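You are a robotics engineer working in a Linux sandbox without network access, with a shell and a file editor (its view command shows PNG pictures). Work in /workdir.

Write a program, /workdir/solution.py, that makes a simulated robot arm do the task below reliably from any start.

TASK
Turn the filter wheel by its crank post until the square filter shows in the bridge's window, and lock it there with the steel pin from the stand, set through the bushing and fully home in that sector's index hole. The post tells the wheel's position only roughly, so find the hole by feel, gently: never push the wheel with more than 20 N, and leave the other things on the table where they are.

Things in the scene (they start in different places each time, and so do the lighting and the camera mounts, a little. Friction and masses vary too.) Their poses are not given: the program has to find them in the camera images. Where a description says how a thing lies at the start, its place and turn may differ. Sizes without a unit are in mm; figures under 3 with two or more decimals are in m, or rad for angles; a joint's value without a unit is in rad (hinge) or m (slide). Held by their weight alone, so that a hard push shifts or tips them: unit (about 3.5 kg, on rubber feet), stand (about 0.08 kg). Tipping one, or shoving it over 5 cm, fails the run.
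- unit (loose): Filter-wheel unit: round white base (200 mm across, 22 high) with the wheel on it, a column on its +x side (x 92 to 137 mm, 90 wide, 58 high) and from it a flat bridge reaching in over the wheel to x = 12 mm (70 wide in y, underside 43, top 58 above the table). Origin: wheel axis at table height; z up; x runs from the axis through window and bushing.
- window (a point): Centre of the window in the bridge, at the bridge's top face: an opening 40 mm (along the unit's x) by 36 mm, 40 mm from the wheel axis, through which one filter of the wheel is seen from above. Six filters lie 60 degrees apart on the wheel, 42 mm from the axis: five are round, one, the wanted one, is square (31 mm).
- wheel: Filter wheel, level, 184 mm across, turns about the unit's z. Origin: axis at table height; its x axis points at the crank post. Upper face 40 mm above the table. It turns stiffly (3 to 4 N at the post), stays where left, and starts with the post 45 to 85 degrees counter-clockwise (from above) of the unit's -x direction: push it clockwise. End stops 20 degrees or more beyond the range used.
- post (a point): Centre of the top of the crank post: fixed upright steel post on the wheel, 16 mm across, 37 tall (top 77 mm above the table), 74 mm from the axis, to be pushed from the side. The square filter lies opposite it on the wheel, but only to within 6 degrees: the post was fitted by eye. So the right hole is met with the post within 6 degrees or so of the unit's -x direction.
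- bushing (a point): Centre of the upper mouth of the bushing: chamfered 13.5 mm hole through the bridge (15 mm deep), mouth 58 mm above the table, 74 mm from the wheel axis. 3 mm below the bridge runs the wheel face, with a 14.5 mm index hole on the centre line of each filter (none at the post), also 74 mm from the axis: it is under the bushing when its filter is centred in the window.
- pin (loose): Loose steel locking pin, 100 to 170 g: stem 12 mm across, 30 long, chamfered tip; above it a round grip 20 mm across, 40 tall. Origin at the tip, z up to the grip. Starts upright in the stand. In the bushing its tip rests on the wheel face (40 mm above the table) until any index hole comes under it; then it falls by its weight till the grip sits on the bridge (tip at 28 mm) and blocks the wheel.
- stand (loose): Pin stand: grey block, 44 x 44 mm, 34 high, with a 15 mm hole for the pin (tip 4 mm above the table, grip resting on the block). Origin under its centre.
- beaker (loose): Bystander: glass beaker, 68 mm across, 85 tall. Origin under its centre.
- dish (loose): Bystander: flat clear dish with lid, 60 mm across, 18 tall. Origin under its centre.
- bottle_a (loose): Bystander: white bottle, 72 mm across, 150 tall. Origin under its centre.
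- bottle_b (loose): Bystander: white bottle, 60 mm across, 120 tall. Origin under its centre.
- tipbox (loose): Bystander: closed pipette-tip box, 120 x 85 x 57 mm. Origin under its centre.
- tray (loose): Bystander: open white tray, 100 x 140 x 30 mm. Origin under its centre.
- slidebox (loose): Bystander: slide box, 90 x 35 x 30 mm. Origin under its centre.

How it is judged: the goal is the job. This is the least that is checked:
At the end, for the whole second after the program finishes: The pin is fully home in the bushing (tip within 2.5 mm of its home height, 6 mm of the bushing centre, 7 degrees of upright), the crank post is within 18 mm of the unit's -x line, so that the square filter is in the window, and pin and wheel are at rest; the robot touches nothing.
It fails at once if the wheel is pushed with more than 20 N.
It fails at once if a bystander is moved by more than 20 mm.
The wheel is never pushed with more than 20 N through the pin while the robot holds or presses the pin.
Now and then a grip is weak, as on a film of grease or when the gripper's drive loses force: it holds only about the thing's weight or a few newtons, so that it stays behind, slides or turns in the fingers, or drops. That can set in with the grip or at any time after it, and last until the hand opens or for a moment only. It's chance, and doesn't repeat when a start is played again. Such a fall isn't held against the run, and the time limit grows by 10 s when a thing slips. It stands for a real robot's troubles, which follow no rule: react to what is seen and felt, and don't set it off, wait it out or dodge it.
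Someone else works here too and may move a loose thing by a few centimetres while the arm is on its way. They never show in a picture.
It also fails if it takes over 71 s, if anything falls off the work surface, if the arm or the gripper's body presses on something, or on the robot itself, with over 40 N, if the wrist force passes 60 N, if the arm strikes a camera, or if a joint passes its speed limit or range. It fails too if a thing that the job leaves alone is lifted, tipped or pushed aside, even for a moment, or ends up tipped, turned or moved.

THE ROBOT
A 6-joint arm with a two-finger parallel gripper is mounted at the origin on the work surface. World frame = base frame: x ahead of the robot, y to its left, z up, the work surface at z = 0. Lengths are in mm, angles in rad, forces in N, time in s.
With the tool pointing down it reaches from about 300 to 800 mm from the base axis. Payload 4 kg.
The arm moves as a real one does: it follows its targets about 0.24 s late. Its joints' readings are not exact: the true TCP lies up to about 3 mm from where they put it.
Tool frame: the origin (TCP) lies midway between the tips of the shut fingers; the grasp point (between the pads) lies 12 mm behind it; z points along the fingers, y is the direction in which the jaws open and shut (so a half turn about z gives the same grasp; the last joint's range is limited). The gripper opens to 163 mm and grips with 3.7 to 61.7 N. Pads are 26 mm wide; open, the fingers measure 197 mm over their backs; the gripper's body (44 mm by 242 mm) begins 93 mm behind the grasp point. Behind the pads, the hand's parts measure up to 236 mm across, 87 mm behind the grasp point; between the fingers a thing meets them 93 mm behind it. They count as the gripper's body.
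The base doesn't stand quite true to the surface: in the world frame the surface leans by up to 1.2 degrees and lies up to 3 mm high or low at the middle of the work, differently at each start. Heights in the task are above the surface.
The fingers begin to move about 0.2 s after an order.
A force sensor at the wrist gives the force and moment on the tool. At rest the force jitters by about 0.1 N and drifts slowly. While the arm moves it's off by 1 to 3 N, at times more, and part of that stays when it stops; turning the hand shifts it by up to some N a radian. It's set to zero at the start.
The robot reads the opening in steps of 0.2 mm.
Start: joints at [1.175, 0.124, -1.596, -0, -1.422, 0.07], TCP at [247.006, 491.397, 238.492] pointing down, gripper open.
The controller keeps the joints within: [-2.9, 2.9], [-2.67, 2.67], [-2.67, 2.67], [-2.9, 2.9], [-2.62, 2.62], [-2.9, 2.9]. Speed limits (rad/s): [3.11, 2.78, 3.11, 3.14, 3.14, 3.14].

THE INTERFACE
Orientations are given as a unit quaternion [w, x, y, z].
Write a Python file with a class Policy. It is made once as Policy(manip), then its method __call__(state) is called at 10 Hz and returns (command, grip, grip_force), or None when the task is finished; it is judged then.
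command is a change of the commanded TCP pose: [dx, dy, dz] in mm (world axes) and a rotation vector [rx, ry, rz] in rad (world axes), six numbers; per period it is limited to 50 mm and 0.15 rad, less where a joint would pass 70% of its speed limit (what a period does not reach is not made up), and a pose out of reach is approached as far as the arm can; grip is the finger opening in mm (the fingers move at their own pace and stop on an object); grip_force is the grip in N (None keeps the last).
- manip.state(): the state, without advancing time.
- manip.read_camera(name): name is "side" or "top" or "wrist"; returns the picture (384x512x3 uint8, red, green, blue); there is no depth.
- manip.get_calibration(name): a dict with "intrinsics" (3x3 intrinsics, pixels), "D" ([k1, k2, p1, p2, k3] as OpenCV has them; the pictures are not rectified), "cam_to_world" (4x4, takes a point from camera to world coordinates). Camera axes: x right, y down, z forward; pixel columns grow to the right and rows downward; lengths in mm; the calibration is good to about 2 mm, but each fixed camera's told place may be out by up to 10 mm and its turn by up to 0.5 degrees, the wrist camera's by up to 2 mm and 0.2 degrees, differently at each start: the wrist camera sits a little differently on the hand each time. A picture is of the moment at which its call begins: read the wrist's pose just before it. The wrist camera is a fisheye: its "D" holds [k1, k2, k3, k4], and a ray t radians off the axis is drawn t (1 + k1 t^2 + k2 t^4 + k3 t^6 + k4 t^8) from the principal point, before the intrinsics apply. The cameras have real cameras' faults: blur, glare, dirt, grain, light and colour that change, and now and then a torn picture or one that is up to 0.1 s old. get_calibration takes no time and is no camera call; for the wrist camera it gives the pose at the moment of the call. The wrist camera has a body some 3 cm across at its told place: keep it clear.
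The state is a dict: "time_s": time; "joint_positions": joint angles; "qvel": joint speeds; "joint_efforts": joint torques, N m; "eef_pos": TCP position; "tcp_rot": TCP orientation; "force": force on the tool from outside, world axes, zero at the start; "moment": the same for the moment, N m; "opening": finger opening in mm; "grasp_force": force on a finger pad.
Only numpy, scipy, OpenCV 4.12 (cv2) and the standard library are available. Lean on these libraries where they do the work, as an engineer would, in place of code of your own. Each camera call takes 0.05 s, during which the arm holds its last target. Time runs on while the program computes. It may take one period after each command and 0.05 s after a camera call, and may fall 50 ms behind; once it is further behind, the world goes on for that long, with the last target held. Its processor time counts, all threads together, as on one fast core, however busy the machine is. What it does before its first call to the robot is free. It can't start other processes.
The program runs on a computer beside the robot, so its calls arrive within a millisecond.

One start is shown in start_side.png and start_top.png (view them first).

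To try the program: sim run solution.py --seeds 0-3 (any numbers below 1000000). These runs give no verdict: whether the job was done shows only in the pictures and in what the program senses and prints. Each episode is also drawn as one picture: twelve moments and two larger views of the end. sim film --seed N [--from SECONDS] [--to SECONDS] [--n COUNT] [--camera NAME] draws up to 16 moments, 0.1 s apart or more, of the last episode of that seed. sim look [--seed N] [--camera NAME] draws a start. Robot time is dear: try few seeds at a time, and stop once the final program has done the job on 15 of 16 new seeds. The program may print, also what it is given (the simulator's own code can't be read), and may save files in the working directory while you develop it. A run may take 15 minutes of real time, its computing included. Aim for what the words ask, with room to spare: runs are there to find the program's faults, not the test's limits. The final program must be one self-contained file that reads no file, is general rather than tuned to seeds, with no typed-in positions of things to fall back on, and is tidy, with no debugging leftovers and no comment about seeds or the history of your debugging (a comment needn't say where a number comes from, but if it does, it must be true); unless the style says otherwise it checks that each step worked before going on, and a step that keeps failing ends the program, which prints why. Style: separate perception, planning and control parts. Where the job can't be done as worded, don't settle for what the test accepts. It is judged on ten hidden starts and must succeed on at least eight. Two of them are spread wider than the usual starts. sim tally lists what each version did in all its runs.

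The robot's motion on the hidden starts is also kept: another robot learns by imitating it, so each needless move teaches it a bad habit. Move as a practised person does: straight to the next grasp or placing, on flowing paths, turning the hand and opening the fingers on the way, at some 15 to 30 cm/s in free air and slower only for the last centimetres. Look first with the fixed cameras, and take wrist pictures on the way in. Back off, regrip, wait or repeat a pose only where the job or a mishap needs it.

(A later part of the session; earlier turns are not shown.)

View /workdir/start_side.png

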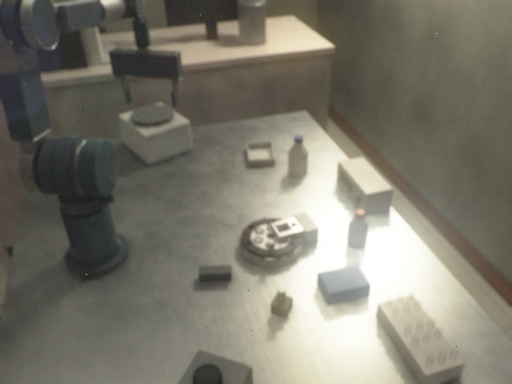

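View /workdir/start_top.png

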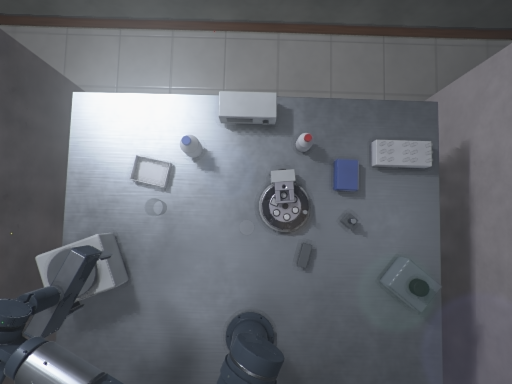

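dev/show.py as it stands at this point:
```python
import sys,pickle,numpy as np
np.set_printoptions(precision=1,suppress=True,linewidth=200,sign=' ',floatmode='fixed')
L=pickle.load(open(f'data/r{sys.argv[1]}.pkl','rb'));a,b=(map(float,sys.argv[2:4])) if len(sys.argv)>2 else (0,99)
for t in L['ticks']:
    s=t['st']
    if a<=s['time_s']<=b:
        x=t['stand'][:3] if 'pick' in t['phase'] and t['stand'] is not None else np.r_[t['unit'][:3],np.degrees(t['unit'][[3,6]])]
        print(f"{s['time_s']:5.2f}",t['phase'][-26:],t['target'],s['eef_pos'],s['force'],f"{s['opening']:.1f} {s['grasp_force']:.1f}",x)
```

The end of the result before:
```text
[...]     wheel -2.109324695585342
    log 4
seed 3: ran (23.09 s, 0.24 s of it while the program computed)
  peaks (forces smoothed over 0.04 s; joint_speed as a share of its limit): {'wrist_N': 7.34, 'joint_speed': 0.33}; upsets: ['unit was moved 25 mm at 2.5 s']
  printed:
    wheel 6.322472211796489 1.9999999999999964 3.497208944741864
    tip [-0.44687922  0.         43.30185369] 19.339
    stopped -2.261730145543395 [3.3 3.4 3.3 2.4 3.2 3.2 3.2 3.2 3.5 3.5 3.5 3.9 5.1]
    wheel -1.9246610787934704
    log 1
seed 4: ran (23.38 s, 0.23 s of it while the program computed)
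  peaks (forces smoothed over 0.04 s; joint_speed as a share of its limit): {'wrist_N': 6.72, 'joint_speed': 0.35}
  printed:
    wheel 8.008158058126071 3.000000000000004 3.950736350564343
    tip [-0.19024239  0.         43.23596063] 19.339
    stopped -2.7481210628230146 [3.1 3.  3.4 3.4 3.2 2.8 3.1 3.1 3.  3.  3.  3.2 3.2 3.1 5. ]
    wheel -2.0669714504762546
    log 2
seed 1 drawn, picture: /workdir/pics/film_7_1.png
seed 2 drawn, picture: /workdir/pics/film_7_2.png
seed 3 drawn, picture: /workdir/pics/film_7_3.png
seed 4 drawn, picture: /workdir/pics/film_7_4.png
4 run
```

```bash
cd /workdir; python3 dev/show.py 4 1.5 19
```

View /workdir/pics/film_7_2.png

```text
 1.57 straddle_post/travel [ 410.9  255.7  190.4] [ 361.8  328.3  206.2] [-0.4  0.8  0.2] 40.1 0.0 [641.6  45.8   0.0 -11.9  67.3]
 1.68 straddle_post/travel [ 426.1  233.9  185.9] [ 376.9  306.5  201.7] [ 0.3  0.2 -0.3] 40.1 0.0 [641.6  45.8   0.0 -11.9  67.3]
 1.77 straddle_post/travel [ 441.4  212.0  181.4] [ 392.1  284.7  197.4] [-0.0 -0.4 -0.6] 40.1 0.0 [641.6  45.8   0.0 -11.9  67.3]
 1.88 straddle_post/travel [ 456.6  190.2  176.8] [ 407.4  263.0  194.2] [-0.1 -0.5  0.9] 40.1 0.0 [641.6  45.8   0.0 -11.9  67.3]
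 1.98 straddle_post/travel [ 471.7  168.4  172.1] [ 422.8  241.4  190.6] [-0.8  0.9 -0.6] 40.1 0.0 [641.6  45.8   0.0 -11.9  67.3]
 2.08 straddle_post/travel [ 486.9  146.6  167.3] [ 436.9  218.9  184.8] [ 0.7 -0.0 -0.7] 40.1 0.0 [641.6  45.8   0.0 -11.9  67.3]
 2.17 straddle_post/travel [ 502.1  124.8  162.3] [ 450.5  196.4  178.5] [-0.0  1.0 -0.4] 40.1 0.0 [641.6  45.8   0.0 -11.9  67.3]
 2.27 straddle_post/travel [ 517.2  103.0  157.0] [ 465.5  174.7  173.8] [ 0.8 -0.4  0.1] 40.1 0.0 [641.6  45.8   0.0 -11.9  67.3]
 2.38 straddle_post/travel [ 532.3   81.3  151.6] [ 480.8  153.1  169.3] [-0.8  0.1 -0.0] 40.1 0.0 [641.6  45.8   0.0 -11.9  67.3]
 2.48 straddle_post/travel [ 554.9   48.9  142.6] [ 495.9  131.4  164.5] [-0.8 -0.3 -0.1] 40.1 0.0 [629.0  39.9  -1.9 -11.9  66.9]
 2.62 straddle_post/travel [ 564.6   12.1  131.6] [ 517.1  100.6  156.9] [-0.2 -0.3  0.1] 40.1 0.0 [628.8  40.4  -2.0 -11.9  67.0]
 2.77 straddle_post/travel [578.5  -8.6 122.2] [ 537.7   70.7  149.5] [ 0.2  1.5 -0.9] 40.1 0.0 [628.8  40.4  -2.0 -11.9  67.0]
 2.92 straddle_post/travel [586.2 -20.3 113.7] [ 553.9   37.2  139.5] [-0.3  0.7 -0.3] 40.1 0.0 [645.6  31.9  -2.6 -11.7  66.9]
 3.08 straddle_post/travel [601.9 -30.0 102.9] [ 566.6    8.9  129.9] [-0.1 -0.5 -0.2] 40.1 0.0 [645.9  31.7  -2.8 -11.7  66.9]
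 3.23 straddle_post/approach [604.5 -30.7  87.9] [578.6  -9.4 120.8] [ 0.1 -1.0 -0.1] 40.1 0.0 [645.7  32.6  -2.8 -11.7  66.9]
 3.38 straddle_post/approach [604.2 -30.1  73.5] [591.9 -21.4 111.2] [-0.1 -0.6  1.0] 40.1 0.0 [645.4  33.2  -2.6 -11.7  66.9]
 3.52 straddle_post/approach [604.3 -30.1  62.3] [600.6 -27.6  97.3] [ 0.7 -0.1  0.3] 40.1 0.0 [645.5  33.2  -2.5 -11.7  66.9]
 3.67 straddle_post/approach [605.1 -30.4  54.1] [604.2 -29.2  84.5] [-0.3 -0.9  0.3] 40.1 0.0 [646.3  32.9  -3.1 -11.7  66.9]
 3.83 straddle_post/approach [605.0 -30.3  52.1] [605.8 -29.6  73.1] [ 0.0  0.1  0.3] 40.1 0.0 [646.2  33.0  -3.0 -11.7  66.9]
 3.98 turn_wheel [602.6 -28.7  52.1] [605.0 -30.1  61.7] [ 0.1  0.3 -0.2] 40.1 0.0 [646.2  33.0  -3.0 -11.7  66.9]
 4.08 turn_wheel [599.1 -26.1  52.1] [604.8 -30.2  56.9] [ 0.6 -0.4 -0.5] 40.1 0.0 [646.2  33.0  -3.0 -11.7  66.9]
 4.17 turn_wheel [594.5 -22.2  52.1] [604.3 -30.2  54.4] [-0.5  0.1  0.5] 40.1 0.0 [646.2  33.0  -3.0 -11.7  66.9]
 4.28 turn_wheel [589.6 -17.1  52.1] [601.8 -30.3  51.8] [ 0.5 -0.1  0.1] 40.1 0.0 [646.2  33.0  -3.0 -11.7  66.9]
 4.38 turn_wheel [585.2 -11.6  52.2] [598.3 -28.9  50.5] [-0.7 -0.4 -0.1] 40.1 0.0 [646.2  33.0  -3.0 -11.7  66.9]
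 4.47 turn_wheel [581.3  -5.6  52.2] [594.6 -25.6  50.5] [ 2.1 -3.0 -1.8] 40.1 2.2 [646.2  33.0  -3.0 -11.7  66.9]
 4.58 turn_wheel [ 577.9    0.6   52.2] [590.5 -21.4  50.6] [ 1.8 -4.2 -2.7] 40.1 2.0 [646.2  33.0  -3.0 -11.7  66.9]
 4.67 turn_wheel [ 575.2    7.2   52.3] [586.0 -16.4  50.6] [ 0.4 -5.7 -0.7] 40.1 2.1 [646.2  33.0  -3.0 -11.7  66.9]
 4.78 turn_wheel [ 573.2   14.0   52.3] [582.0 -10.8  50.7] [ 0.7 -6.0 -1.4] 40.1 2.1 [646.2  33.0  -3.0 -11.7  66.9]
 4.88 turn_wheel [ 571.7   20.9   52.4] [578.5  -4.7  50.8] [-0.3 -6.4 -0.1] 40.1 2.1 [646.2  33.0  -3.0 -11.7  66.9]
 4.97 turn_wheel [ 571.0   27.7   52.4] [ 575.5    1.7   50.8] [-2.0 -6.5 -1.0] 40.1 2.1 [646.2  33.0  -3.0 -11.7  66.9]
 5.08 turn_wheel [ 570.8   33.5   52.5] [ 573.2    8.4   50.9] [-2.0 -6.0 -0.3] 40.1 2.1 [646.2  33.0  -3.0 -11.7  66.9]
 5.17 turn_wheel [ 571.0   38.1   52.5] [ 571.5   15.1   50.9] [-2.8 -6.2  0.2] 40.1 2.1 [646.2  33.0  -3.0 -11.7  66.9]
 5.28 turn_wheel [ 571.4   41.6   52.5] [ 570.4   21.7   50.9] [-2.5 -5.3  1.3] 40.1 2.1 [646.2  33.0  -3.0 -11.7  66.9]
 5.38 turn_wheel [ 571.7   43.9   52.6] [ 570.0   27.5   50.9] [-3.8 -4.4  0.8] 40.1 2.0 [646.2  33.0  -3.0 -11.7  66.9]
 5.47 turn_wheel [ 571.7   44.1   52.6] [ 569.7   32.4   51.0] [-2.7 -4.9  1.8] 40.1 1.9 [646.2  33.0  -3.0 -11.7  66.9]
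 5.58 turn_wheel/hold [ 571.7   44.1   52.6] [ 569.7   36.2   51.0] [-1.8 -3.3  2.6] 40.1 1.7 [646.2  33.0  -3.0 -11.7  66.9]
 5.67 turn_wheel/hold [ 571.7   44.1   52.6] [ 569.8   38.6   51.0] [ 0.2 -3.7  2.3] 40.1 1.5 [646.2  33.0  -3.0 -11.7  66.9]
 5.78 turn_wheel/hold [ 571.7   44.1   52.6] [ 569.8   40.4   51.0] [-0.1 -3.9  2.1] 40.1 1.5 [646.2  33.0  -3.0 -11.7  66.9]
 5.88 turn_wheel/hold [ 571.7   44.1   52.6] [ 569.9   41.8   51.2] [-3.3 -4.3 -1.3] 40.1 1.7 [644.9  33.4  -2.9 -11.7  11.1]
 6.03 turn_wheel/hold [ 571.7   44.1   52.6] [ 571.3   43.6   52.4] [-0.6 -0.3  0.3] 47.5 0.0 [644.8  33.5  -2.9 -11.7  11.1]
 6.17 pick_pin/travel [ 571.7   44.1   57.6] [ 571.8   44.1   52.8] [-0.7 -0.4  0.2] 48.0 0.0 [ 405.7 -287.3   -2.9]
 6.28 pick_pin/travel [ 571.7   44.1   67.6] [ 571.8   44.2   52.8] [-0.7 -0.5 -0.1] 48.0 0.0 [ 405.7 -287.3   -2.9]
 6.38 pick_pin/travel [ 571.7   44.1   82.6] [ 571.8   44.2   53.3] [-0.5 -0.2 -0.6] 48.0 0.0 [ 405.7 -287.3   -2.9]
 6.47 pick_pin/travel [ 570.9   42.5   97.2] [ 570.8   44.1   57.2] [-0.5 -0.1 -0.4] 48.0 0.0 [ 405.7 -287.3   -2.9]
 6.58 pick_pin/travel [ 566.9   34.5  109.7] [ 571.0   44.1   66.8] [-0.2 -0.7 -1.3] 48.0 0.0 [ 405.7 -287.3   -2.9]
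 6.67 pick_pin/travel [ 559.2   19.2  120.3] [ 571.7   44.2   80.4] [-0.9 -0.7 -0.8] 48.0 0.0 [ 405.7 -287.3   -2.9]
 6.78 pick_pin/travel [548.5  -2.2 128.3] [ 570.9   42.9   94.3] [ 0.1  1.0 -0.2] 48.0 0.0 [ 405.7 -287.3   -2.9]
 6.88 pick_pin/travel [536.7 -25.8 133.5] [ 568.7   35.1  107.8] [ 0.2 -0.1  1.7] 48.0 0.0 [ 405.7 -287.3   -2.9]
 6.97 pick_pin/travel [524.7 -49.8 136.8] [ 562.8   20.5  119.1] [-0.8 -0.6 -0.1] 48.0 0.0 [ 405.7 -287.3   -2.9]
 7.08 pick_pin/travel [512.6 -73.9 138.7] [ 553.1    1.4  127.2] [-0.2  0.1 -0.0] 48.0 0.0 [ 405.7 -287.3   -2.9]
 7.17 pick_pin/travel [500.5 -98.0 139.7] [542.4 -20.3 133.5] [ 0.3 -0.3  0.1] 48.0 0.0 [ 405.7 -287.3   -2.9]
 7.28 pick_pin/travel [ 488.4 -122.2  140.0] [531.1 -43.3 137.9] [-0.4 -1.8  1.7] 48.0 0.0 [ 405.7 -287.3   -2.9]
 7.38 pick_pin/travel [ 470.3 -158.4  139.5] [519.4 -67.0 140.7] [-1.3 -0.2  0.8] 48.0 0.0 [ 405.7 -287.3   -2.9]
 7.53 pick_pin/travel [ 452.2 -194.5  138.0] [ 502.2 -101.0  142.6] [ 0.2  0.0  0.8] 48.0 0.0 [ 405.7 -287.3   -2.9]
 7.67 pick_pin/travel [ 434.1 -230.6  134.5] [ 485.5 -134.4  142.9] [-0.0 -0.8  0.6] 48.0 0.0 [ 389.1 -276.1   -1.8]
 7.83 pick_pin/travel [ 403.1 -251.4  128.6] [ 467.2 -169.5  142.1] [-1.8 -1.4  0.8] 48.0 0.0 [ 388.6 -276.0   -2.1]
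 7.97 pick_pin/travel [ 392.6 -269.1  120.5] [ 448.8 -205.1  139.8] [-1.2 -1.0  0.8] 48.0 0.0 [ 388.4 -276.1   -2.1]
 8.12 pick_pin/travel [ 388.5 -276.0  109.9] [ 424.4 -234.1  134.8] [-0.7 -0.5  1.1] 48.0 0.0 [ 388.2 -276.6   -2.3]
 8.28 pick_pin/travel [ 388.2 -276.6   98.7] [ 405.0 -255.2  129.1] [-1.9 -1.0  0.1] 48.0 0.0 [ 387.7 -277.7   -2.7]
 8.43 pick_pin/approach [ 387.9 -277.3   86.7] [ 395.9 -269.0  120.9] [-0.5 -1.5  0.4] 48.0 0.0 [ 387.9 -277.3   -3.3]
 8.57 pick_pin/approach [ 387.9 -277.4   74.7] [ 390.9 -274.0  107.8] [-0.8 -1.0 -0.8] 48.0 0.0 [ 387.8 -277.3   -3.7]
 8.72 pick_pin/approach [ 388.1 -277.3   62.7] [ 389.0 -275.8   95.2] [ 0.1 -0.7 -0.9] 48.0 0.0 [ 388.0 -277.2   -3.9]
 8.88 pick_pin/approach [ 388.0 -277.4   51.8] [ 388.5 -276.7   83.3] [-0.8 -0.8 -0.2] 48.0 0.0 [ 387.9 -277.2   -4.2]
 9.03 pick_pin/approach [ 388.0 -277.4   44.1] [ 388.3 -277.1   71.4] [-1.4 -0.9 -0.1] 48.0 0.0 [ 387.9 -277.2   -4.4]
 9.18 pick_pin/approach [ 388.2 -277.4   40.8] [ 388.1 -277.2   59.9] [-0.6 -0.4 -0.5] 48.0 0.0 [ 388.1 -277.3   -5.2]
 9.32 pick_pin/hold [ 388.2 -277.4   40.8] [ 387.9 -277.2   50.4] [-0.4 -0.4 -0.2] 48.0 0.0 [ 388.0 -277.3   -5.3]
 9.47 pick_pin/hold [ 388.2 -277.4   40.8] [ 388.0 -277.3   44.5] [-0.5 -0.5 -0.1] 48.0 0.0 [ 388.0 -277.3   -5.3]
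 9.62 pick_pin/hold [ 388.2 -277.4   40.8] [ 388.2 -277.4   42.3] [-1.1 -0.7  0.2] 48.0 0.0 [ 388.0 -277.3   -5.3]
 9.78 pick_pin/hold [ 388.2 -277.4   40.8] [ 388.5 -277.6   41.9] [-0.8 -0.6  0.1] 43.8 0.0 [ 388.0 -277.3   -5.3]
 9.93 pick_pin/hold [ 388.2 -277.4   40.8] [ 388.4 -277.5   41.6] [-1.7 -1.1  1.9] 19.3 35.0 [ 388.0 -277.3   -5.3]
10.07 insert_pin/approach [ 388.2 -277.4   43.8] [ 388.4 -277.5   41.5] [-1.7 -1.3  3.9] 19.3 34.9 [644.8  33.5  -2.9 -11.7  11.1]
10.18 insert_pin/approach [ 388.2 -277.4   46.8] [ 388.4 -277.5   41.5] [-1.7 -1.0  5.0] 19.3 34.9 [644.8  33.5  -2.9 -11.7  11.1]
10.28 insert_pin/approach [ 388.2 -277.4   48.8] [ 388.4 -277.5   41.5] [-1.7 -1.1  4.8] 19.3 34.9 [644.8  33.5  -2.9 -11.7  11.1]
10.38 insert_pin/travel [ 388.2 -277.4   63.1] [ 387.7 -277.0   41.8] [-1.3 -0.5 -1.7] 19.3 34.9 [644.8  33.5  -2.9 -11.7  11.1]
10.53 insert_pin/travel [ 388.4 -277.3   88.6] [ 386.5 -276.2   44.8] [-0.5 -0.5 -2.2] 19.3 34.9 [644.8  33.5  -2.9 -11.7  11.1]
10.68 insert_pin/travel [ 395.7 -270.8  110.2] [ 386.1 -276.0   53.8] [-0.3 -0.0 -2.7] 19.3 34.9 [644.8  33.5  -2.9 -11.7  11.1]
10.82 insert_pin/travel [ 417.1 -251.5  128.3] [ 388.0 -277.0   73.6] [-0.9 -1.0 -1.5] 19.3 34.9 [644.8  33.5  -2.9 -11.7  11.1]
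10.97 insert_pin/travel [ 446.0 -225.5  139.3] [ 392.1 -275.8   96.4] [-1.3 -0.8 -0.8] 19.3 34.9 [644.8  33.5  -2.9 -11.7  11.1]
11.12 insert_pin/travel [ 475.8 -198.8  145.3] [ 406.1 -263.5  116.0] [-1.8 -0.8 -0.9] 19.3 34.9 [644.8  33.5  -2.9 -11.7  11.1]
11.28 insert_pin/travel [ 505.9 -171.8  148.4] [ 429.9 -243.2  132.5] [-1.2  0.0 -0.5] 19.3 34.9 [644.8  33.5  -2.9 -11.7  11.1]
11.43 insert_pin/travel [ 536.0 -144.8  149.8] [ 457.6 -218.6  142.9] [-0.1  0.2 -0.8] 19.3 34.9 [644.8  33.5  -2.9 -11.7  11.1]
11.57 insert_pin/travel [ 566.1 -117.7  150.0] [ 486.6 -192.3  148.4] [-0.2 -0.9 -1.6] 19.3 34.9 [644.8  33.5  -2.9 -11.7  11.1]
11.72 insert_pin/travel [596.3 -90.7 149.4] [ 516.3 -165.4  151.4] [-0.9  0.4 -0.7] 19.3 34.9 [644.2  34.1  -2.5 -11.7  10.9]
11.88 insert_pin/travel [626.0 -63.2 148.3] [ 546.3 -138.3  152.8] [-0.2 -1.0 -1.3] 19.3 34.9 [644.2  34.2  -2.5 -11.6  10.7]
12.03 insert_pin/travel [655.9 -36.0 146.0] [ 576.3 -111.1  153.1] [-0.9 -0.5 -1.8] 19.3 34.9 [644.1  34.3  -2.5 -11.6  10.7]
12.18 insert_pin/travel [685.1  -9.5 141.7] [606.3 -83.7 152.5] [-0.3 -0.2 -2.3] 19.3 34.9 [644.1  34.3  -2.5 -11.6  10.6]
12.32 insert_pin/travel [ 704.2    7.8  136.2] [636.2 -56.3 151.1] [-0.4 -0.2 -1.2] 19.3 34.9 [644.0  34.4  -2.3 -11.6  10.7]
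12.47 insert_pin/travel [ 714.5   17.3  129.2] [665.8 -29.4 148.2] [-0.4 -1.2 -1.2] 19.3 34.9 [644.1  34.4  -2.1 -11.5  10.7]
12.62 insert_pin/travel [ 716.4   19.0  119.9] [690.0  -6.8 142.9] [-0.5 -1.2 -1.0] 19.3 34.9 [644.1  34.3  -2.1 -11.5  10.8]
12.78 insert_pin/travel [ 716.4   19.0  119.3] [ 705.9    8.6  136.3] [ 0.3  0.6 -1.4] 19.3 34.9 [644.1  34.3  -2.1 -11.5  10.8]
12.93 insert_pin/approach [ 716.5   19.0  113.3] [ 711.7   15.7  127.6] [-1.2 -0.1 -1.8] 19.3 34.9 [644.2  34.3  -2.0 -11.5  10.8]
13.07 insert_pin/approach [ 716.4   19.0  107.3] [ 714.0   17.9  122.0] [-0.7 -0.6 -1.0] 19.6 11.4 [644.1  34.3  -1.9 -11.5  10.8]
13.22 insert_pin/approach [ 716.4   18.8  102.5] [ 716.1   18.6  118.7] [-0.9 -0.5 -1.5] 19.3 35.0 [644.0  34.1  -1.9 -11.5  10.8]
13.38 insert_pin [ 716.4   18.8  101.2] [ 718.2   19.1  114.3] [-0.3 -0.5 -1.6] 19.3 35.0 [644.0  34.1  -1.9 -11.5  10.8]
13.47 insert_pin [ 716.4   18.8   99.9] [ 718.1   19.2  110.1] [-0.4 -0.5 -1.5] 19.3 35.0 [644.0  34.1  -1.9 -11.5  10.8]
13.57 insert_pin [ 716.4   18.8   98.6] [ 717.0   19.1  105.6] [-1.0 -0.6 -2.1] 19.3 35.0 [644.0  34.1  -1.9 -11.5  10.8]
13.68 insert_pin [ 716.4   18.8   97.3] [ 716.5   19.1  102.7] [-0.6 -0.6 -1.7] 19.3 35.0 [644.0  34.1  -1.9 -11.5  10.8]
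13.78 insert_pin [ 716.4   18.8   96.0] [ 716.6   19.1  101.1] [-0.5 -0.3 -1.4] 19.3 35.0 [644.0  34.1  -1.9 -11.5  10.8]
13.88 insert_pin [ 716.4   18.8   94.7] [ 716.6   19.2   99.8] [-0.8 -0.5 -1.7] 19.3 35.0 [644.0  34.1  -1.9 -11.5  10.8]
13.97 insert_pin [ 716.4   18.8   93.5] [ 716.6   19.2   98.3] [-0.7 -0.4 -1.5] 19.3 35.0 [644.0  34.1  -1.9 -11.5  10.8]
14.07 insert_pin [ 716.4   18.8   92.2] [ 716.5   19.0   96.9] [-0.6 -0.6 -1.4] 19.3 35.0 [644.0  34.1  -1.9 -11.5  10.8]
14.18 insert_pin [ 716.4   18.8   91.0] [ 716.5   19.0   95.5] [-0.7 -0.4 -1.4] 19.3 35.0 [644.0  34.1  -1.9 -11.5  10.8]
14.28 insert_pin [ 716.4   18.8   89.7] [ 716.4   19.0   94.2] [-0.9 -0.5 -1.7] 19.3 35.0 [644.0  34.1  -1.9 -11.5  10.8]
14.38 insert_pin [ 716.4   18.8   88.4] [ 716.4   19.0   92.9] [-0.6 -0.6 -1.6] 19.3 35.0 [644.0  34.1  -1.9 -11.5  10.8]
14.47 insert_pin [ 716.4   18.8   87.1] [ 716.4   19.0   91.7] [-0.8 -0.5 -1.5] 19.3 35.0 [644.0  34.1  -1.9 -11.5  10.8]
14.57 insert_pin [ 716.4   18.8   85.9] [ 716.4   18.9   90.4] [-1.0 -0.3 -1.4] 19.3 35.0 [644.0  34.1  -1.9 -11.5  10.8]
14.68 insert_pin [ 716.4   18.8   84.6] [ 716.4   18.8   89.1] [-0.7 -0.2 -1.5] 19.3 35.0 [644.0  34.1  -1.9 -11.5  10.8]
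14.78 insert_pin [ 716.4   18.8   83.4] [ 716.4   18.8   87.8] [-1.0 -0.4 -1.3] 19.3 35.0 [644.0  34.1  -1.9 -11.5  10.8]
14.88 insert_pin/hold [ 716.4   18.8   83.4] [ 716.5   18.8   86.7] [-1.2 -0.7  5.0] 19.3 35.0 [644.0  34.1  -1.9 -11.5  10.8]
15.03 insert_pin/hold [ 716.4   18.8   83.4] [ 717.1   18.7   86.6] [-2.9 -0.6 10.0] 19.3 35.0 [644.0  34.1  -1.9 -11.5  10.8]
15.18 insert_pin/hold [ 716.4   18.8   83.4] [ 717.4   18.7   86.5] [-3.6 -0.3 12.8] 19.3 35.0 [644.0  34.1  -1.9 -11.5  10.8]
15.32 straddle_post/travel [ 716.4   18.8   88.4] [ 717.6   18.7   86.0] [-0.9 -0.2  0.2] 23.5 0.0 [644.0  34.1  -1.9 -11.5  10.8]
15.43 straddle_post/travel [ 716.4   18.8   98.4] [ 716.7   18.6   84.2] [-0.9 -0.4 -0.2] 37.0 0.0 [644.0  34.1  -1.9 -11.5  10.8]
15.53 straddle_post/travel [ 716.4   18.8  113.1] [ 716.5   18.6   83.9] [-0.6 -0.6  0.1] 39.6 0.0 [644.0  34.1  -1.9 -11.5  10.8]
15.62 straddle_post/travel [ 716.1   18.9  120.4] [ 713.8   18.4   85.0] [-1.0 -0.7 -0.5] 39.8 0.0 [644.0  34.1  -1.9 -11.5  10.8]
15.72 straddle_post/travel [ 710.2   19.5  126.6] [ 713.5   18.4   93.6] [-0.5 -0.2 -0.2] 40.1 0.0 [644.0  34.1  -1.9 -11.5  10.8]
15.82 straddle_post/travel [ 687.1   21.8  132.7] [ 715.9   18.6  107.2] [-0.6 -0.2  1.0] 40.1 0.0 [644.2  34.1  -1.9 -11.5  10.8]
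15.97 straddle_post/travel [ 652.2   25.4  134.9] [ 715.3   19.1  122.4] [ 0.4 -0.8  0.3] 40.1 0.0 [644.2  34.2  -1.8 -11.6  10.8]
16.12 straddle_post/travel [ 611.9   29.6  133.5] [ 700.5   20.5  129.3] [-0.8 -0.7 -0.2] 40.1 0.0 [644.1  34.3  -1.9 -11.6  10.8]
16.27 straddle_post/travel [ 584.0   32.5  127.1] [ 674.0   23.2  134.0] [-0.6 -1.0  0.3] 40.1 0.0 [644.0  34.3  -2.1 -11.6  10.8]
16.43 straddle_post/travel [ 570.4   33.9  115.9] [ 639.6   26.9  136.5] [-0.7 -0.6  0.2] 40.1 0.0 [643.9  34.2  -2.3 -11.6  10.9]
16.57 straddle_post/travel [ 568.5   34.0  103.1] [ 607.0   30.4  134.6] [-1.0 -1.4 -0.1] 40.1 0.0 [643.9  34.1  -2.5 -11.6  11.0]
16.73 straddle_post/approach [ 568.4   33.6   88.1] [ 584.7   32.6  126.9] [-2.1 -1.2 -0.1] 40.1 0.0 [643.9  34.0  -2.7 -11.6  11.0]
16.88 straddle_post/approach [ 568.5   33.4   73.6] [ 574.3   33.6  115.1] [-1.3 -1.1  0.8] 40.1 0.0 [644.0  33.8  -2.8 -11.6  11.0]
17.02 straddle_post/approach [ 568.6   33.3   62.2] [ 571.6   33.6  101.2] [ 0.1 -0.5  0.3] 40.1 0.0 [644.1  33.7  -3.3 -11.7  11.0]
17.18 straddle_post/approach [ 568.9   33.2   54.0] [ 569.8   33.4   84.8] [-1.5 -1.1 -0.2] 40.1 0.0 [644.4  33.6  -3.3 -11.7  11.0]
17.32 straddle_post/approach [ 569.0   33.1   52.0] [ 568.8   33.2   70.8] [-0.5  0.1 -0.0] 40.1 0.0 [644.5  33.5  -3.3 -11.7  11.0]
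17.48 feel_for_hole [ 569.1   36.9   52.0] [ 568.9   33.5   60.9] [-0.6 -1.0 -0.8] 40.1 0.0 [644.5  33.5  -3.3 -11.7  11.0]
17.62 feel_for_hole [ 569.4   40.7   52.1] [ 568.9   33.5   55.3] [-0.5 -0.8  0.2] 40.1 0.0 [644.5  33.5  -3.3 -11.7  11.0]
17.77 feel_for_hole [ 569.8   44.5   52.1] [ 569.2   34.7   53.5] [-0.7 -0.9 -0.4] 40.1 0.0 [644.5  33.5  -3.3 -11.7  11.0]
17.93 feel_for_hole [ 570.5   48.1   52.1] [ 569.0   38.0   52.7] [-1.0 -0.7  0.0] 40.1 0.0 [644.5  33.5  -3.3 -11.7  11.0]
18.07 feel_for_hole [ 571.0   50.6   52.2] [ 568.4   41.5   51.7] [-0.6 -0.3  0.4] 40.1 0.0 [644.5  33.5  -3.3 -11.7  11.0]
18.23 feel_for_hole [ 571.5   52.3   52.2] [ 568.3   44.7   51.0] [ 1.5 -3.9  2.6] 40.1 1.6 [644.5  33.5  -3.3 -11.7  11.0]
18.38 feel_for_hole [ 571.8   53.5   52.2] [ 568.9   47.7   51.0] [-2.6 -4.2  3.2] 40.1 1.8 [644.5  33.5  -3.3 -11.7  11.0]
18.52 feel_for_hole [ 572.1   54.4   52.2] [ 569.6   50.3   51.1] [-4.8 -3.4 -0.7] 40.1 1.9 [644.5  33.5  -3.3 -11.7  11.0]
18.68 feel_for_hole [ 572.2   54.9   52.2] [ 570.4   52.2   51.2] [-3.8 -3.9 -1.9] 40.1 1.7 [644.5  33.5  -3.3 -11.7  11.0]
18.82 feel_for_hole [ 572.4   55.4   52.2] [ 571.5   53.6   51.9] [-2.6 -3.2 -2.7] 40.1 1.6 [644.5  33.5  -3.3 -11.7  11.0]
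18.98 feel_for_hole [ 572.5   55.8   52.2] [ 572.2   54.5   52.4] [-2.2 -2.2 -1.7] 40.1 1.1 [644.5  33.5  -3.3 -11.7  11.0]
```

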